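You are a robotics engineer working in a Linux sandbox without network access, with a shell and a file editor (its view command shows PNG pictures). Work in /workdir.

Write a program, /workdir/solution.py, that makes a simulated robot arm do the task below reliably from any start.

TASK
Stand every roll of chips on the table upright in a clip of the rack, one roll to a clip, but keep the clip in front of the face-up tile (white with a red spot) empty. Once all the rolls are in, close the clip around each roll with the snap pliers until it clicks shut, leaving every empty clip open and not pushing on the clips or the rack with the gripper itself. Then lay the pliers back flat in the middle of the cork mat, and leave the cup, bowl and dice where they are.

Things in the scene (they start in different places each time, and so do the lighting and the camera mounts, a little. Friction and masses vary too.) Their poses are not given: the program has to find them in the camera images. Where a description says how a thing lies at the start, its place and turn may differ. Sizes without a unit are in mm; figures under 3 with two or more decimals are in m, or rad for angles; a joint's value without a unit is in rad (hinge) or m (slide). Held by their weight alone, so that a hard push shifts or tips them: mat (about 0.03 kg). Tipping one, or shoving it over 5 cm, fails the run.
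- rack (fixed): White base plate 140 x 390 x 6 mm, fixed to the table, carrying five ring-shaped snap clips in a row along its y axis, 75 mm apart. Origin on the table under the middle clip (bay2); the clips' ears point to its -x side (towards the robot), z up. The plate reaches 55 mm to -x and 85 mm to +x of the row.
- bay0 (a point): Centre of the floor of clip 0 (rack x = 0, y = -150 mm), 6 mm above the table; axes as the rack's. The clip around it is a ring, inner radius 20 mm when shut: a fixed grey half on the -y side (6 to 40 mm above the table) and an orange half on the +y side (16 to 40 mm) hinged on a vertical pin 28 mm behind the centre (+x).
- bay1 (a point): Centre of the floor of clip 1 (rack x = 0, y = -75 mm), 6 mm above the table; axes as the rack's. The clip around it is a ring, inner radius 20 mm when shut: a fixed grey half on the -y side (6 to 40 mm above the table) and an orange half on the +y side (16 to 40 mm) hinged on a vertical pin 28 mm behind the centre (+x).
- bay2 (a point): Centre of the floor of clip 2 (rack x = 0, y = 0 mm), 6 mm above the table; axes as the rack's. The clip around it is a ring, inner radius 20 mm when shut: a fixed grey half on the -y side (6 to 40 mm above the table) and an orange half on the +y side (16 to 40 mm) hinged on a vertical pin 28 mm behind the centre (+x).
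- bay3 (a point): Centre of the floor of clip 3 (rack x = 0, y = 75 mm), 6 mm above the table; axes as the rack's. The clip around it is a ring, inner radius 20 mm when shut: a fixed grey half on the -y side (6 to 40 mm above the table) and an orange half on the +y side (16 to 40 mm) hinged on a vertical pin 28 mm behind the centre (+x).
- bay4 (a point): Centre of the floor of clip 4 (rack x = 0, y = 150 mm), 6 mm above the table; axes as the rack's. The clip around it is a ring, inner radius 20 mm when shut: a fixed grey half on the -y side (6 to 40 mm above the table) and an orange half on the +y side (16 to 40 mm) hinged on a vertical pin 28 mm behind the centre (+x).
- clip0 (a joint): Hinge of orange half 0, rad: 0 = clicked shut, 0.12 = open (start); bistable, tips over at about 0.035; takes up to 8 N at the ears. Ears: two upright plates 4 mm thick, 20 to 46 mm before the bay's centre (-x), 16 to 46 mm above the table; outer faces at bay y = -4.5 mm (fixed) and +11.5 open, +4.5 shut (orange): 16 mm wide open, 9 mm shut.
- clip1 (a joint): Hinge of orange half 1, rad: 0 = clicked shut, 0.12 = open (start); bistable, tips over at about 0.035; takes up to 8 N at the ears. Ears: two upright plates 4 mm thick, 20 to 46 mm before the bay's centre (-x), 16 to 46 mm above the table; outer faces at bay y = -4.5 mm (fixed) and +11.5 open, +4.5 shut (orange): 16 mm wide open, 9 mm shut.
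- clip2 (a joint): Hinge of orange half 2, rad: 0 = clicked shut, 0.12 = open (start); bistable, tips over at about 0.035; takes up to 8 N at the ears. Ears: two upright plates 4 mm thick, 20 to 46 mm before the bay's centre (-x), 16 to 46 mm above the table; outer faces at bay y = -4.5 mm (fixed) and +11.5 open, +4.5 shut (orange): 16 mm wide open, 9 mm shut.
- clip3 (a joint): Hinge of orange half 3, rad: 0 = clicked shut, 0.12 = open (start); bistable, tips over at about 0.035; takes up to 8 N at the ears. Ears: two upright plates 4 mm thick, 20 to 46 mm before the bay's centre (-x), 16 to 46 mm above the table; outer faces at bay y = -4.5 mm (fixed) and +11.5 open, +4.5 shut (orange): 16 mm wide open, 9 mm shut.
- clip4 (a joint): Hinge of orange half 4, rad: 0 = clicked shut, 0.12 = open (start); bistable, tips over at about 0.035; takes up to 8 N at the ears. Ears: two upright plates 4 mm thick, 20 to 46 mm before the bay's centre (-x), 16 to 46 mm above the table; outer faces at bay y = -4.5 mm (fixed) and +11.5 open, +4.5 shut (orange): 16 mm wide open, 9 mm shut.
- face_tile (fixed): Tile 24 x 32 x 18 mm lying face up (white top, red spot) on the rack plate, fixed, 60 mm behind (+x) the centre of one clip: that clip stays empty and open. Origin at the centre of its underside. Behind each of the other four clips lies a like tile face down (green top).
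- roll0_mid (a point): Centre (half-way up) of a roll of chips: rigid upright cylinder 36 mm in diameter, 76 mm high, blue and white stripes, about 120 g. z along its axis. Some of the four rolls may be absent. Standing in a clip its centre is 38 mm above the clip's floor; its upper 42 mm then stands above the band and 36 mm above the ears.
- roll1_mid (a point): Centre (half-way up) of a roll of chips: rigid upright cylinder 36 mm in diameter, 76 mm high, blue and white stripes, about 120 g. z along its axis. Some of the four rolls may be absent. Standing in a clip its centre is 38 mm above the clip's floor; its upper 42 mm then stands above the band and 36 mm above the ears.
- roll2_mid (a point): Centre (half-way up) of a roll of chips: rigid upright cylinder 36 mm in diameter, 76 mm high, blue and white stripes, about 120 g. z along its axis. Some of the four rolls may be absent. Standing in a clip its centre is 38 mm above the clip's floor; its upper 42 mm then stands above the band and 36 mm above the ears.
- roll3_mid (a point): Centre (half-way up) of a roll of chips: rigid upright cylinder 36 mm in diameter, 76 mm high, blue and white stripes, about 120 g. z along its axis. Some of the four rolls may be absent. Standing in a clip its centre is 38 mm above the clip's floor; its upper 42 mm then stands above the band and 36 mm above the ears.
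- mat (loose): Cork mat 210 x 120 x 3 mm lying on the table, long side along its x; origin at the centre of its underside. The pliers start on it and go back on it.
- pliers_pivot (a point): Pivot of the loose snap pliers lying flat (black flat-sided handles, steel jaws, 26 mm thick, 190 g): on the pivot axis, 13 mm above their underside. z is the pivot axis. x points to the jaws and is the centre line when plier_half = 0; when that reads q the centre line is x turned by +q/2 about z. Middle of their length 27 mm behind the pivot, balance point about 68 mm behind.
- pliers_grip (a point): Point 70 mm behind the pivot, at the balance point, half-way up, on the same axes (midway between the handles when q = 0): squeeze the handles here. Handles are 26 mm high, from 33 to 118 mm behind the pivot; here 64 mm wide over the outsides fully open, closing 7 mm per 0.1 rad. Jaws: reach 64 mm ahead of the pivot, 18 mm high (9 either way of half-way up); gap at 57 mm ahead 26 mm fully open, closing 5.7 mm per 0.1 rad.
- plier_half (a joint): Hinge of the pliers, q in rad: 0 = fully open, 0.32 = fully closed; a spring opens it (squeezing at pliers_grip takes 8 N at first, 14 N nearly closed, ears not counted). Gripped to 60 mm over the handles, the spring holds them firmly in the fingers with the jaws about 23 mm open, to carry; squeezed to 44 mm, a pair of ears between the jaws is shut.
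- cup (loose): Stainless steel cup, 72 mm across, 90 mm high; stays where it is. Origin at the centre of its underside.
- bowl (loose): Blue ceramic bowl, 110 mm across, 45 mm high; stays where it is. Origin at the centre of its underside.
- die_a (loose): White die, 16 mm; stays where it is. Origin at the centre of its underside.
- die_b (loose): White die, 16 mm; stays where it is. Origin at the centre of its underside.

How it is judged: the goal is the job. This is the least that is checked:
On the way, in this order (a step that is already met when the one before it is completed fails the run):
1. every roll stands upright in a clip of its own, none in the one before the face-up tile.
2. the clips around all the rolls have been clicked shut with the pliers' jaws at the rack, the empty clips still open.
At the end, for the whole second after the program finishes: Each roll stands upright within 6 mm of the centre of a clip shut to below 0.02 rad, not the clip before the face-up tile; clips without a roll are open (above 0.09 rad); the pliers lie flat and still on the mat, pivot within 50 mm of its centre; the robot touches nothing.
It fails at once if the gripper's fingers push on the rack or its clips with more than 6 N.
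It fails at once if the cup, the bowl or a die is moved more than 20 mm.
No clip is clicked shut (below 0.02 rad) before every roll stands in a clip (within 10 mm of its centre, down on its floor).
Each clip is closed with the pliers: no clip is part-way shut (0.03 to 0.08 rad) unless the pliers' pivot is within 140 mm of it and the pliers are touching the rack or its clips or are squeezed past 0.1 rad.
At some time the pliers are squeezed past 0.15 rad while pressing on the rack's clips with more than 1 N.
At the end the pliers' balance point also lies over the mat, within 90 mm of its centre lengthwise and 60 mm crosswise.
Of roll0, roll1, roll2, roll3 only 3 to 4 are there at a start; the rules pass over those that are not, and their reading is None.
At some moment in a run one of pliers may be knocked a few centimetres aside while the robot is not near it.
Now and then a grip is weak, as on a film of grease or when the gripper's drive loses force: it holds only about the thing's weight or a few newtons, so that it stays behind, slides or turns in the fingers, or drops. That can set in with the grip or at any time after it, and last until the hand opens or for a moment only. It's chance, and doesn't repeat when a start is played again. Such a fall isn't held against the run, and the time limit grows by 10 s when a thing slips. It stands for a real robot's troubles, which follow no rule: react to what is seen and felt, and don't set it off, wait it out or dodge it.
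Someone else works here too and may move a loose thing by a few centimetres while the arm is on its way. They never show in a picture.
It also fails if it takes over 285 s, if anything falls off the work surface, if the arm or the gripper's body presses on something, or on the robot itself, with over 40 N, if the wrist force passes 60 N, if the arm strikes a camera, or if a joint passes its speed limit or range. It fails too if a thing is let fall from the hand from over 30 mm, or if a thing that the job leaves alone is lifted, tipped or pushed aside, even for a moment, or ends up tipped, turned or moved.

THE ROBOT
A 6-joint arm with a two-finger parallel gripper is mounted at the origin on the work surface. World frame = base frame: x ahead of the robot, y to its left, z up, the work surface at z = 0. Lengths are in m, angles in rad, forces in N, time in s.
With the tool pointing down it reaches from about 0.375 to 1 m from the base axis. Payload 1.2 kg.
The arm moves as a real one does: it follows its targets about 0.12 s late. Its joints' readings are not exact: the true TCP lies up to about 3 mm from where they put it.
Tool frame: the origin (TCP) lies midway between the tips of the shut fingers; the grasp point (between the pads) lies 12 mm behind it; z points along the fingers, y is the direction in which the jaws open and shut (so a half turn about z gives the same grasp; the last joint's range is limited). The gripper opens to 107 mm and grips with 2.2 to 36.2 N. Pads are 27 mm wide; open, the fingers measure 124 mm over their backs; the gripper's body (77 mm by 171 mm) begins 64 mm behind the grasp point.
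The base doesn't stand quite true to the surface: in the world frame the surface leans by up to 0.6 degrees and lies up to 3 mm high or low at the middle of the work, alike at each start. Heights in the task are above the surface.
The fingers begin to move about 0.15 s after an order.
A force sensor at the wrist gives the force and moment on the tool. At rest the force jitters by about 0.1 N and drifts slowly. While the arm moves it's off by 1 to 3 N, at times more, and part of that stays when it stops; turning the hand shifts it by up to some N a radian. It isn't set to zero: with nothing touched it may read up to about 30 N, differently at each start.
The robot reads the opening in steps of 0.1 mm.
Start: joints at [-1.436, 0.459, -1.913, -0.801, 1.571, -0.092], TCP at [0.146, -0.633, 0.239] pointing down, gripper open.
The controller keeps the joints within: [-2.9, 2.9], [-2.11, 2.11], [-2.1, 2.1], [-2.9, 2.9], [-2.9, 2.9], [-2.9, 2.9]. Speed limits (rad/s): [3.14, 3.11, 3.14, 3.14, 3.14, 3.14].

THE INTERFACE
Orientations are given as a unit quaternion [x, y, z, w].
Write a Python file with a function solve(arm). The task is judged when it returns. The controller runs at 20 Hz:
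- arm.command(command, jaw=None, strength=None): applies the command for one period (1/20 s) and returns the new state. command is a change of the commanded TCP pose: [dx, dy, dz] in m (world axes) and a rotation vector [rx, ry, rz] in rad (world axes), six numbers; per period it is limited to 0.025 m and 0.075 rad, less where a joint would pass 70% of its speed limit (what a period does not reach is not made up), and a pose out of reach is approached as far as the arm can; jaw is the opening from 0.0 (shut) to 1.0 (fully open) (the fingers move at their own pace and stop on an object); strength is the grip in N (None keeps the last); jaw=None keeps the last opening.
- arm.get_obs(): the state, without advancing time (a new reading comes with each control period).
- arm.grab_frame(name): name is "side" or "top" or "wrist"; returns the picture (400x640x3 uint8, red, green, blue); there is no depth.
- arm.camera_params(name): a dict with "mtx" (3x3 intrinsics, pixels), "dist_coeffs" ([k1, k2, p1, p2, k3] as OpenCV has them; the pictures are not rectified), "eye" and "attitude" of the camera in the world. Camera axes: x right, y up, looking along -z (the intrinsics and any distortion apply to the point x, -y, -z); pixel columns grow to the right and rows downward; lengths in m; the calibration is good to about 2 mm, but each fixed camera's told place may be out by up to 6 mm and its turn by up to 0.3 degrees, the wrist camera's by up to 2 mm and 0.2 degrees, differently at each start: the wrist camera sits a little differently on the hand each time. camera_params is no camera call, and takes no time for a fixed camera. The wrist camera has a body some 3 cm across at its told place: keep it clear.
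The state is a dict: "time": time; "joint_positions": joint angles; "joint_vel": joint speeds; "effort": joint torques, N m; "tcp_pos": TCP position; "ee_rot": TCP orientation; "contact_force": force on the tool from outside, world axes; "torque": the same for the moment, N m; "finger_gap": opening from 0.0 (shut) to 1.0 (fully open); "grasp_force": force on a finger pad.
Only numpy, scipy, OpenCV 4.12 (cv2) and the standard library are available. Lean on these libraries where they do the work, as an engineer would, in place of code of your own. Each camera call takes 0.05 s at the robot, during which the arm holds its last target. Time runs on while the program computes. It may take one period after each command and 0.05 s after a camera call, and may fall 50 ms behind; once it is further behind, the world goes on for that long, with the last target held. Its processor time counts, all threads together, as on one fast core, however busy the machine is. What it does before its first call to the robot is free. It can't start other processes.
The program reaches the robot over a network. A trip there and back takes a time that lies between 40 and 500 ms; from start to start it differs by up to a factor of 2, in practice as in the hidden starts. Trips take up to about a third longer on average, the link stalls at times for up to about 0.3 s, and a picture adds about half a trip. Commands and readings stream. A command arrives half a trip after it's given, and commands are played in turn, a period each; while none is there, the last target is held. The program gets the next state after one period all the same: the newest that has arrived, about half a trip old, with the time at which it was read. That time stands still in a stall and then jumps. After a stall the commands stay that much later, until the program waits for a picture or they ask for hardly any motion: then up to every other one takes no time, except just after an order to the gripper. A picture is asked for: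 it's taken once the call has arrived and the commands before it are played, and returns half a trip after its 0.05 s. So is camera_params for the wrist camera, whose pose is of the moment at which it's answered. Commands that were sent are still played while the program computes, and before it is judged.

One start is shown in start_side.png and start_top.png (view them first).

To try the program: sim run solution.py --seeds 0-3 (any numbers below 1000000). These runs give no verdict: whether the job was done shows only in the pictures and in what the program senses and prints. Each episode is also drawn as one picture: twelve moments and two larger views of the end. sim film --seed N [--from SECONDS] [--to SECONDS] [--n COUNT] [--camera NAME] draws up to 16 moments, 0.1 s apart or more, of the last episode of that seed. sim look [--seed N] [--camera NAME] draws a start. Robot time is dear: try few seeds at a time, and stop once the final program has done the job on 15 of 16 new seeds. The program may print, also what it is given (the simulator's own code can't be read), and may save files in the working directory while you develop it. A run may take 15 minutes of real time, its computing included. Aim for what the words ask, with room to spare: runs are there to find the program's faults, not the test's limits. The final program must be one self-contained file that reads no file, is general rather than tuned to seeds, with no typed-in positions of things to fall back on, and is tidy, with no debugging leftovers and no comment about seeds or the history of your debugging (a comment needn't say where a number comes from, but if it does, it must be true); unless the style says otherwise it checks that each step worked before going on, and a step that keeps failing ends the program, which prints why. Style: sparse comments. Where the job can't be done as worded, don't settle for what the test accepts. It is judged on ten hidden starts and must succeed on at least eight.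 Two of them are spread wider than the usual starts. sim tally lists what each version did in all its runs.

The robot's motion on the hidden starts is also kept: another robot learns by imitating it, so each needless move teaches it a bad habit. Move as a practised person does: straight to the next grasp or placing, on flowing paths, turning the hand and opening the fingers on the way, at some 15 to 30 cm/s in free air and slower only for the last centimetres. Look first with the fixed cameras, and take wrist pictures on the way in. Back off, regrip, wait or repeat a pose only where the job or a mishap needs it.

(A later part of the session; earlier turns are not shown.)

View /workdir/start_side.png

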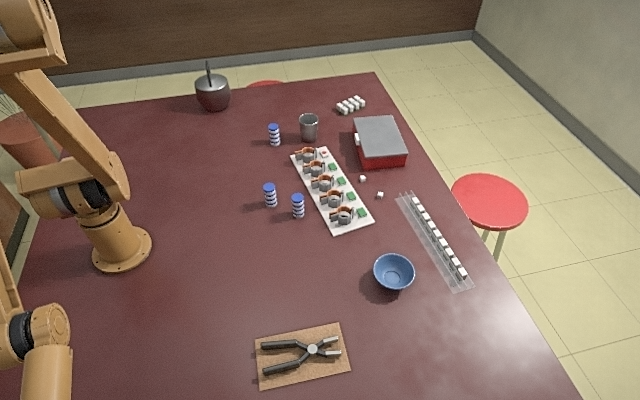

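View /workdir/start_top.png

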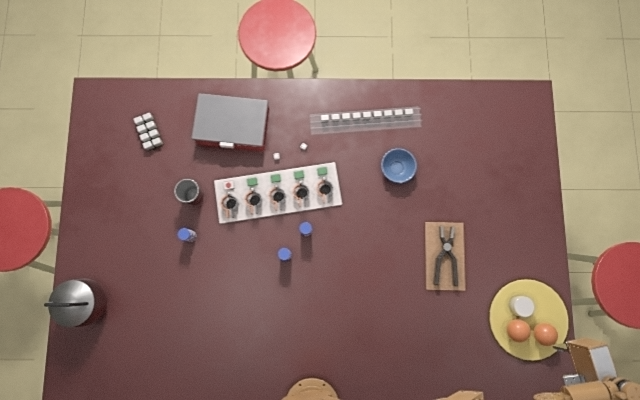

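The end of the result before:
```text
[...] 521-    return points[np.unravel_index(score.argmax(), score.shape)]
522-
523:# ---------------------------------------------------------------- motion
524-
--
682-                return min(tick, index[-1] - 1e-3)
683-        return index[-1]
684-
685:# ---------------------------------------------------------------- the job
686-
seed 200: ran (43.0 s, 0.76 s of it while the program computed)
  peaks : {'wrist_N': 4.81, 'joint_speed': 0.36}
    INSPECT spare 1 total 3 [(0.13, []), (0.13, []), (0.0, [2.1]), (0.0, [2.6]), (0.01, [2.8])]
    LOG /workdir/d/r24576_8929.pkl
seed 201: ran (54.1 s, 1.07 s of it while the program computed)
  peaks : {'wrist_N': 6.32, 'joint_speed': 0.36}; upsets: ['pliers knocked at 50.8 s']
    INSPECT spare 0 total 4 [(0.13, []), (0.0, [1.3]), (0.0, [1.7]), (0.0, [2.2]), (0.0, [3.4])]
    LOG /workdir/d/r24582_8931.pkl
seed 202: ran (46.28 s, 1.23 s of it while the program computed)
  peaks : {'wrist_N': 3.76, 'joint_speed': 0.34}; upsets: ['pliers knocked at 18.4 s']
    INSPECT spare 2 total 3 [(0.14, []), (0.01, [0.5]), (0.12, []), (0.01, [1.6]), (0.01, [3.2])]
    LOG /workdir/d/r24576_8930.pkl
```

```bash
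cd /workdir && grep -e END -e Done out.txt; python3 - <<'EOF'
s=open('/workdir/solution.py').read()
for k in ('motion','the job'):
    s=s.replace('\n\n# '+'-'*64+' '+k,'\n\n\n# '+'-'*64+' '+k)
open('/workdir/solution.py','w').write(s)
EOF
sim run solution.py --seeds 300-303
```

```text
    Done: rolls shut in clips [2, 3, 4], face-up tile behind clip 1.
    39.2 #15 END
    Done: rolls shut in clips [1, 2, 3, 4], face-up tile behind clip 0.
    49.4 #18 END
    Done: rolls shut in clips [1, 3, 4], face-up tile behind clip 2.
    42.0 #15 END
seed 300: ran (50.81 s, 0.9 s of it while the program computed)
  peaks (forces smoothed over 0.04 s; joint_speed as a share of its limit): {'wrist_N': 3.58, 'joint_speed': 0.34}; upsets: ['roll0 was moved 15 mm at 11.4 s']
  printed:
    Done: rolls shut in clips [0, 2, 3, 4], face-up tile behind clip 1.
seed 301: ran (42.28 s, 1.09 s of it while the program computed)
  peaks (forces smoothed over 0.04 s; joint_speed as a share of its limit): {'wrist_N': 5.37, 'joint_speed': 0.36}; upsets: ['roll0 was moved 23 mm at 5.9 s']
  printed:
    Done: rolls shut in clips [1, 2, 4], face-up tile behind clip 3.
seed 302: ran (43.28 s, 0.94 s of it while the program computed)
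  peaks (forces smoothed over 0.04 s; joint_speed as a share of its limit): {'wrist_N': 6.1, 'joint_speed': 0.35}; upsets: ['roll0 was moved 35 mm at 5.7 s']
  printed:
    Done: rolls shut in clips [1, 3, 4], face-up tile behind clip 2.
seed 303: ran (44.43 s, 0.67 s of it while the program computed)
  peaks (forces smoothed over 0.04 s; joint_speed as a share of its limit): {'wrist_N': 5.53, 'joint_speed': 0.35}
  printed:
    20.8 s: a roll slipped from the fingers
    Done: rolls shut in clips [1, 2, 3], face-up tile behind clip 4.
seed 300 drawn, picture: /workdir/pics/film_68_300.png
seed 301 drawn, picture: /workdir/pics/film_68_301.png
seed 302 drawn, picture: /workdir/pics/film_68_302.png
seed 303 drawn, picture: /workdir/pics/film_68_303.png
4 run
```

View /workdir/pics/film_68_303.png

View /workdir/pics/film_68_300.png

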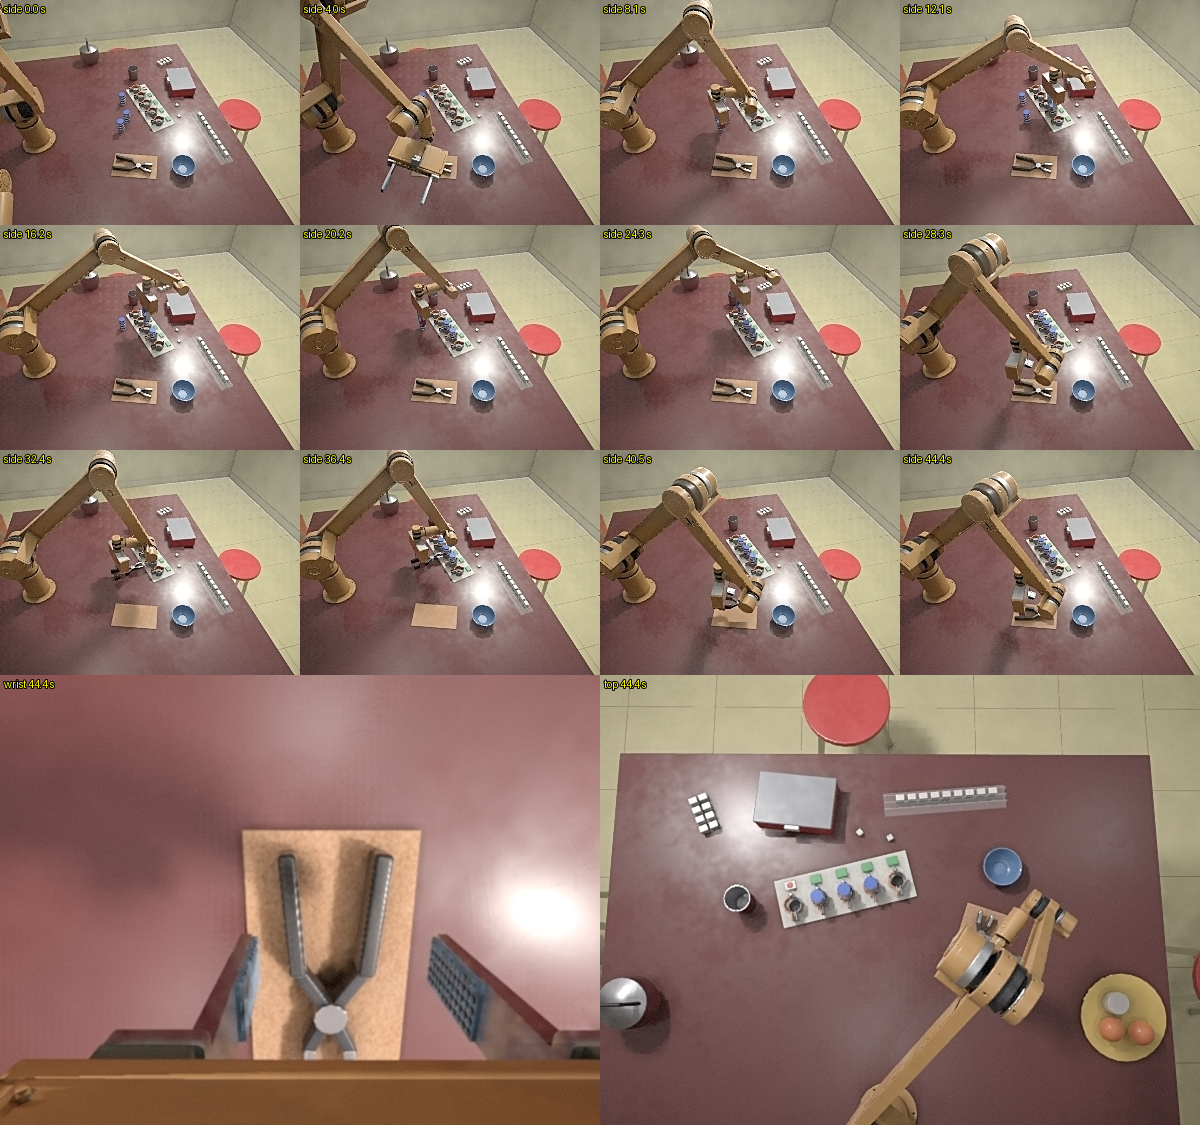

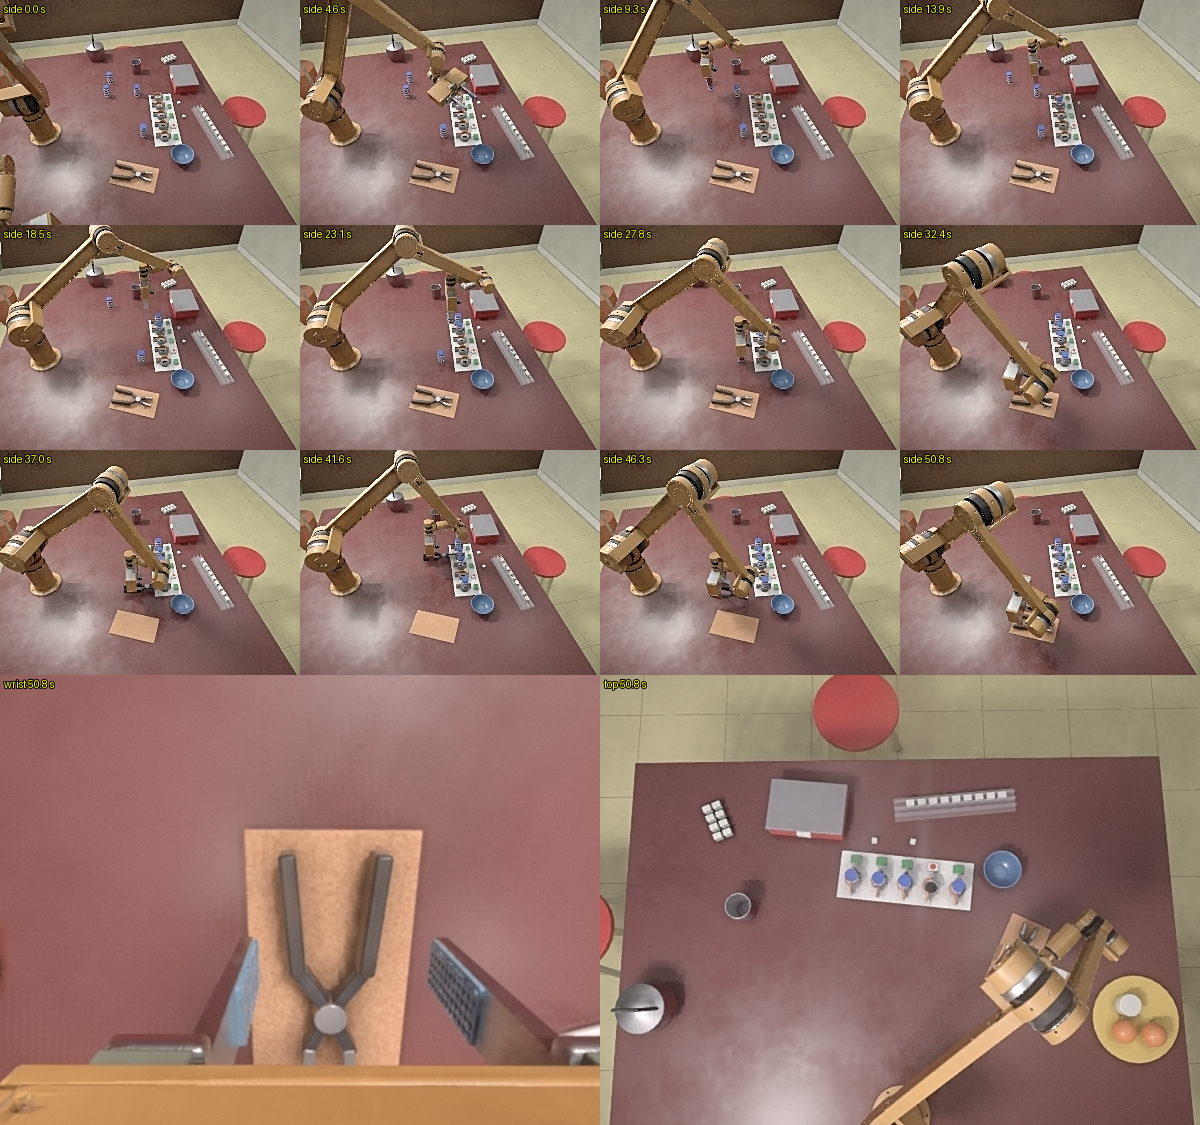

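```bash
cd /workdir && sim run solution.py --seeds 304-307 | sed 's/(forces smoothed.*limit)//'; sim run solution.py --seeds 308-311 | sed 's/(forces smoothed.*limit)//'
```

```text
seed 304: ran (41.66 s, 0.78 s of it while the program computed)
  peaks : {'wrist_N': 5.43, 'joint_speed': 0.39}
  printed:
    Done: rolls shut in clips [1, 3, 4], face-up tile behind clip 2.
seed 305: ran (45.04 s, 0.62 s of it while the program computed)
  peaks : {'wrist_N': 3.32, 'joint_speed': 0.35}; upsets: ['roll0 was moved 32 mm at 5.5 s', 'pliers knocked at 13.6 s']
  printed:
    8.4 s: a roll slipped from the fingers
    Done: rolls shut in clips [2, 3, 4], face-up tile behind clip 1.
seed 306: ran (49.83 s, 0.88 s of it while the program computed)
  peaks : {'wrist_N': 4.29, 'joint_speed': 0.35}; upsets: ['roll0 was moved 31 mm at 5.9 s']
  printed:
    Done: rolls shut in clips [0, 1, 3, 4], face-up tile behind clip 2.
seed 307: ran (45.33 s, 0.66 s of it while the program computed)
  peaks : {'wrist_N': 16.62, 'joint_speed': 0.36}
  printed:
    30.0 s: the jaws met the ears of clip 2
    32.2 s: the jaws met the ears of clip 2
    Done: rolls shut in clips [2, 3, 4], face-up tile behind clip 1.
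seed 304 drawn, picture: /workdir/pics/film_72_304.png
seed 305 drawn, picture: /workdir/pics/film_72_305.png
seed 306 drawn, picture: /workdir/pics/film_72_306.png
seed 307 drawn, picture: /workdir/pics/film_72_307.png
4 run
seed 308: ran (41.36 s, 0.86 s of it while the program computed)
  peaks : {'wrist_N': 5.45, 'joint_speed': 0.37}; upsets: ['roll1 was moved 21 mm at 5.4 s', 'pliers knocked at 12.4 s']
  printed:
    Done: rolls shut in clips [1, 3, 4], face-up tile behind clip 2.
seed 309: ran (51.78 s, 0.84 s of it while the program computed)
  peaks : {'wrist_N': 4.14, 'joint_speed': 0.38}; upsets: ['pliers knocked at 15.3 s']
  printed:
    Done: rolls shut in clips [0, 1, 2, 4], face-up tile behind clip 3.
seed 310: ran (41.49 s, 0.67 s of it while the program computed)
  peaks : {'wrist_N': 4.36, 'joint_speed': 0.37}
  printed:
    Done: rolls shut in clips [0, 2, 4], face-up tile behind clip 1.
seed 311: ran (43.06 s, 0.9 s of it while the program computed)
  peaks : {'wrist_N': 4.2, 'joint_speed': 0.34}
  printed:
    Done: rolls shut in clips [2, 3, 4], face-up tile behind clip 1.
seed 308 drawn, picture: /workdir/pics/film_76_308.png
seed 309 drawn, picture: /workdir/pics/film_76_309.png
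seed 310 drawn, picture: /workdir/pics/film_76_310.png
seed 311 drawn, picture: /workdir/pics/film_76_311.png
4 run
```

```bash
cd /workdir && sim film --seed 307 --from 26 --to 35 --n 16 --camera wrist; sim film --seed 307 --from 28.5 --to 35 --n 12 --camera side
```

View /workdir/pics/film_72_307.png

```text
picture: /workdir/pics/part_0_307.png
picture: /workdir/pics/part_1_307.png
```

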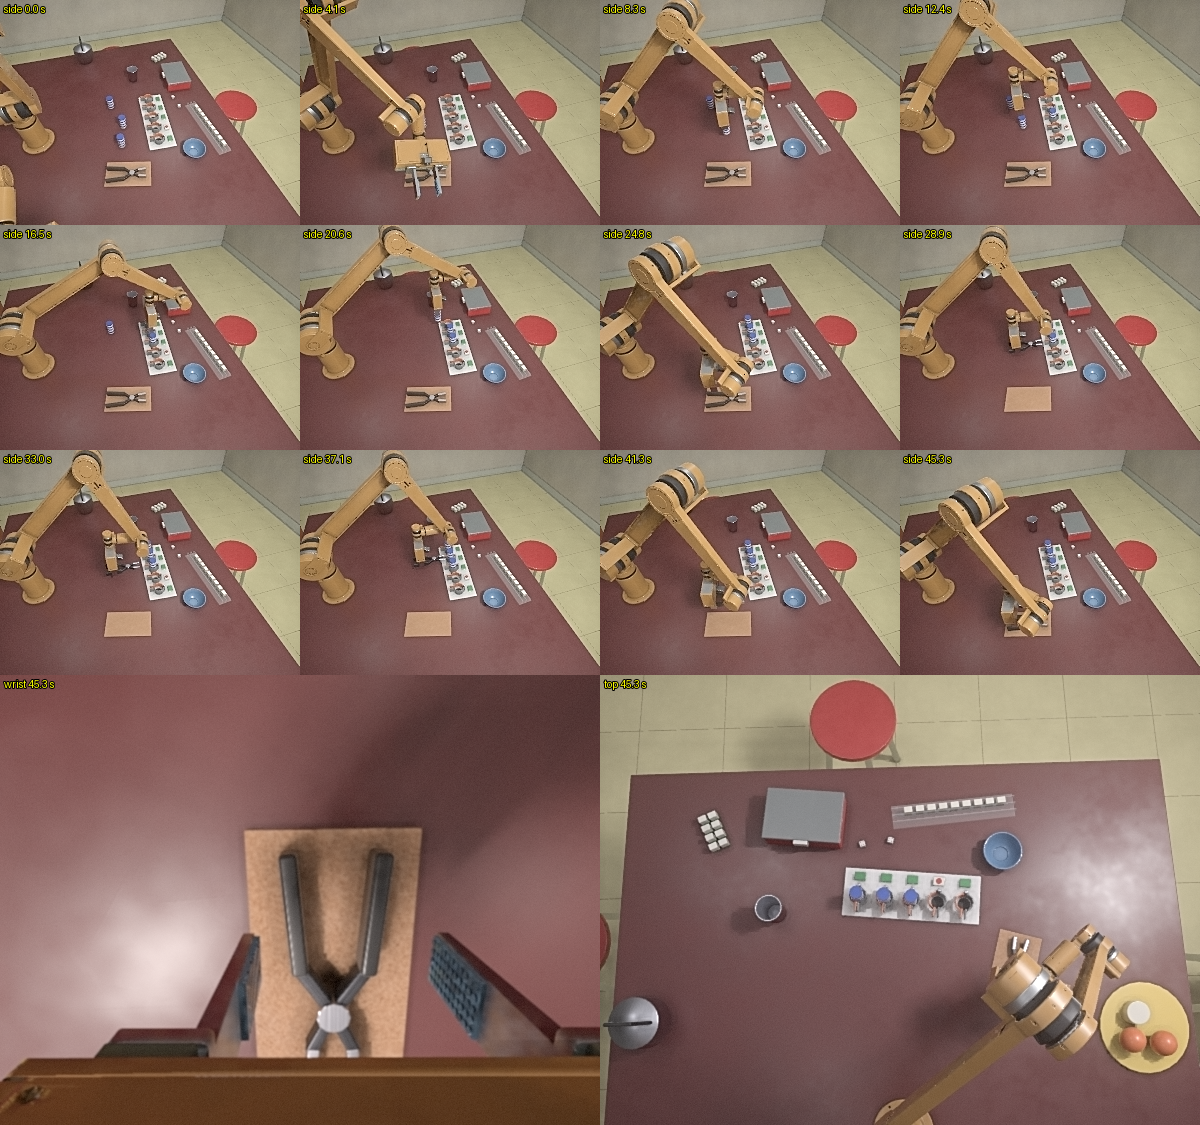

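View /workdir/pics/part_0_307.png

```bash
cd /workdir && cat p1.py p2.py p3.py rec.py > t.py && sim run t.py --seeds 307 | sed 's/(forces smoothed.*limit)//'
```

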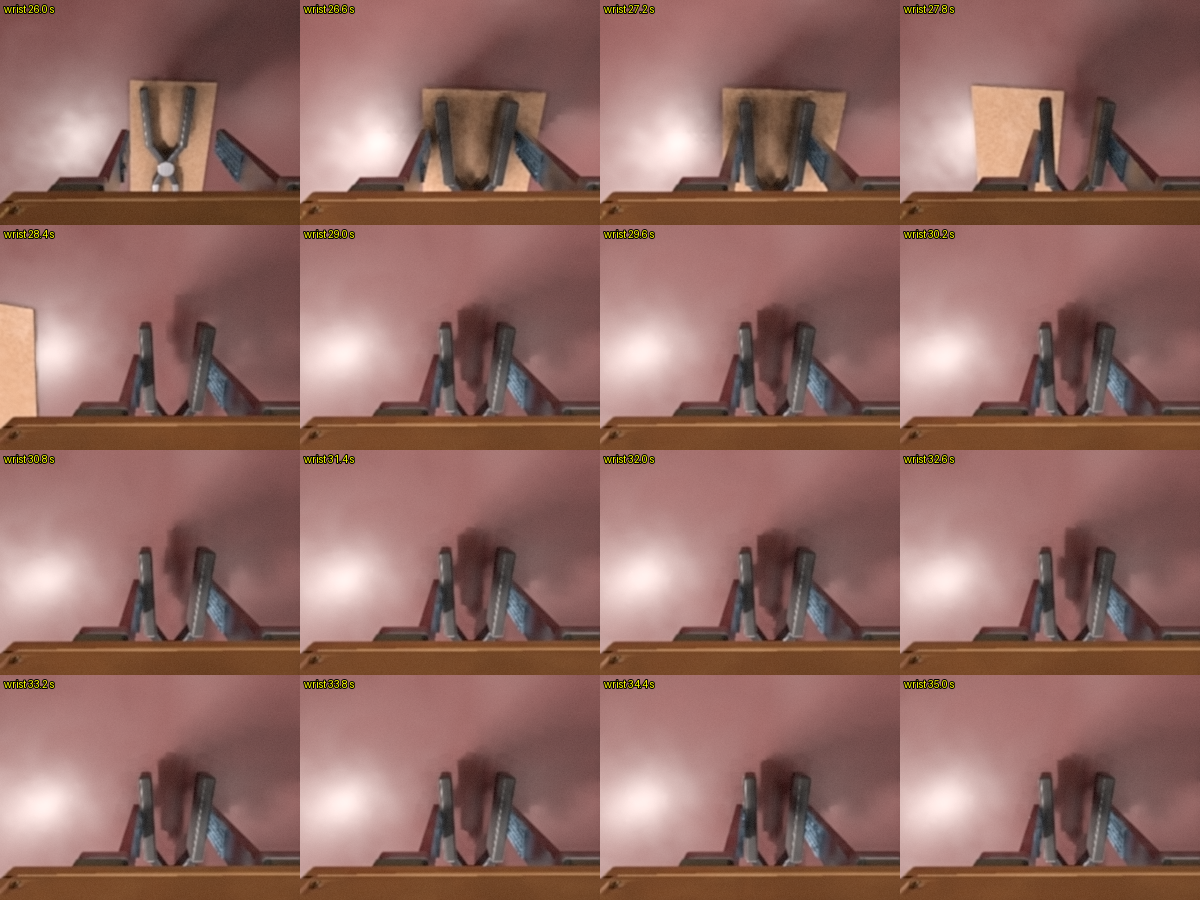

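```text
seed 307: ran (47.79 s, 0.82 s of it while the program computed)
  peaks : {'wrist_N': 17.37, 'joint_speed': 0.36}
  printed:
    0.0 #1 rack [ 0.6186 -0.0311  0.    ] -0.1009 1 [array([0.408 , 0.1433]), array([ 0.4476, -0.0243]), array([ 0.416 , -0.1443])]
    6.2 #2 look [-0.3094 -0.4117 -0.5154] [ 0.0008 -0.0011  0.0004] 0.0093 0 gap 54.0432 0.0
    6.2 #2 roll [-5.8893 -7.7146  0.0701] [ 0.4101 -0.152   0.0381] [-0. -0.  1.]
    9.2 #3 look [ 0.4985  0.1201 -0.6728] [-0.0007  0.0009 -0.0004] 0.0079 0 gap 35.7622 13.9963
    9.2 #3 held 0.914 [-1.7104  1.6234  2.5764] [ 0.0004 -0.0009  1.    ]
    9.2 #3 rack 0.0 0.9109 [-3.872  -9.4255 -2.6905] [ 0.6147 -0.0405 -0.0027] -0.0914 [-0.0002 -0.0096  1.    ]
    9.2 #3 shift [ -5.5935  -9.6587 -24.1017] -0.001
    12.1 #4 look [-0.5867  0.5078 -0.6561] [-0.0007 -0.0005 -0.001 ] 0.0093 0 gap 54.0432 0.0
    12.1 #4 roll [-1.2367  0.4199 -2.2463] [ 0.4425 -0.0333  0.0357] [-0. -0.  1.]
    15.0 #5 look [ 0.5444 -0.1419 -0.6948] [-0.0006  0.001   0.0001] 0.0106 0 gap 35.7622 13.9879
    15.0 #5 held 0.9529 [-1.231   0.2401 -0.888 ] [-0.0056 -0.0051  1.    ]
    15.0 #5 rack 0.0 0.9487 [0.6169 0.0438 0.0147] [ 0.6153 -0.0405 -0.0027] -0.0913 [ 0.001  -0.0104  0.9999]
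    15.0 #5 shift [ -0.4799   0.1532 -24.8187] -0.008
    18.1 #6 look [-0.534   0.2856 -0.4413] [-0.0014 -0.0001 -0.0003] 0.0073 0 gap 54.0432 0.0
    18.1 #6 roll [-1.1948  0.3141 -0.3771] [0.4029 0.1342 0.0376] [-0. -0.  1.]
    21.1 #7 look [ 0.6648  0.723  -0.6889] [-0.001   0.001  -0.0008] 0.0087 0 gap 35.7622 13.9856
    21.1 #7 held 0.9765 [-1.5951  0.4125  0.6818] [-0.001  -0.0058  1.    ]
    21.1 #7 rack 0.0 0.9887 [ 0.6864 -0.1443 -0.1142] [ 0.616  -0.0406 -0.0028] -0.0907 [ 0.0056 -0.0114  0.9999]
    21.1 #7 shift [ -0.8117  -0.0788 -23.3481] -0.0081
    25.1 #8 look [ 0.1143  0.6413 -0.1144] [-0.0003  0.0011 -0.0011] 0.0066 0 gap 86.035 0.0
    25.1 #8 pliers [ 0.4254 -0.3284 -0.0016] -0.2277 [-0.0018  0.0006  1.    ] mat [ 0.4086 -0.3175 -0.0042] -0.265 True
    25.1 #9 check [array([0.0002, 0.0761]), array([0.0012, 0.1511]), array([-0.0005,  0.0002])] {2, 3, 4}
    28.9 #10 look [ 0.323  -0.0899 -0.5081] [-0.001   0.0009  0.0001] 0.0089 0 gap 62.1554 7.5623
    28.9 #10 in hand 0.6881 [-0.3212  0.7479 -0.3459] [-0.      0.0019  0.0108] tip [-134.195     2.1976   -6.4029]
    30.1 s: the jaws met the ears of clip 2
    31.1 #11 look [0.8078 0.2647 0.8217] [-0.001   0.0034 -0.0004] 0.0147 0 gap 62.1554 7.562
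    31.1 #11 in hand 0.6697 [-0.3999  0.7228 -0.3419] [0.0004 0.0017 0.0115] tip [-134.1128    2.2535   -6.4347]
    32.3 s: the jaws met the ears of clip 2
    33.3 #12 look [0.8182 0.2528 0.8238] [-0.0009  0.0034 -0.0004] 0.0129 0 gap 62.1554 7.5744
    33.3 #12 in hand 0.7064 [-0.5668  0.6946 -0.3887] [0.001  0.0018 0.0129] tip [-133.9454    2.4066   -6.3704]
    34.6 #12   sq 2 44.7885 24.3056 [ 0.3725  3.4111 -0.7917]
    34.9 #13 look [ 0.2643 -0.0935  0.525 ] [0.0001 0.0018 0.0006] 0.0041 0 gap 61.8126 7.6232
    34.9 #13 in hand 0.729 [-0.1841 -0.2172 -0.5004] [-0.0018  0.0007  0.0108] tip [-134.3164    1.2584   -6.4108]
    36.8 #13   sq 3 44.7885 24.4748 [-0.4564  0.9433 -0.1532]
    37.1 #14 look [0.2157 0.0077 0.4476] [ 0.0001  0.0015 -0.    ] 0.0008 0 gap 61.8126 7.6164
    37.1 #14 in hand 0.7315 [-0.0571 -0.0019 -0.6865] [-0.0017  0.0004  0.0107] tip [-134.4409    1.4513   -6.2534]
    39.0 #14   sq 4 44.9027 23.4148 [-0.3491  0.2483  0.504 ]
    39.3 #15 look [0.1493 0.0591 0.4481] [-0.0001  0.0013 -0.0002] 0.0014 0 gap 61.8126 7.6135
    39.3 #15 in hand 0.7037 [-0.1277 -0.1577 -0.4569] [-0.0012  0.0012  0.0176] tip [-134.3666    2.2191   -6.3834]
    41.8 #16 look [0.4068 0.9831 0.1361] [-0.0007  0.0017 -0.0013] 0.0068 0 gap 62.1554 7.5606
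    41.8 #16 in hand 0.5093 [-0.3609  0.3327 -0.0867] [ 0.0026 -0.0001  0.0107] tip [-134.1302    1.732    -6.9298]
    41.8 #16 mat [ 0.3311 -0.1554  0.0654]
    43.9 #17 look [0.3668 0.2367 0.2676] [-0.0006  0.0013 -0.0003] 0.006 0 gap 86.035 0.0
    43.9 #17 end [0.0269 0.0001 0.0023]
    43.9 #17 END
    46.2 #18 look [ 0.4364 -0.3572 -0.4093] [-0.0007  0.001   0.0003] 0.0053 0 gap 86.035 0.0
    INSPECT spare 1 total 3 [(0.12, []), (0.12, []), (0.0, [0.9]), (0.0, [2.9]), (0.01, [4.0])]
    LOG /workdir/d/r24825_32655.pkl
seed 307 drawn, picture: /workdir/pics/film_77_307.png
1 run
```

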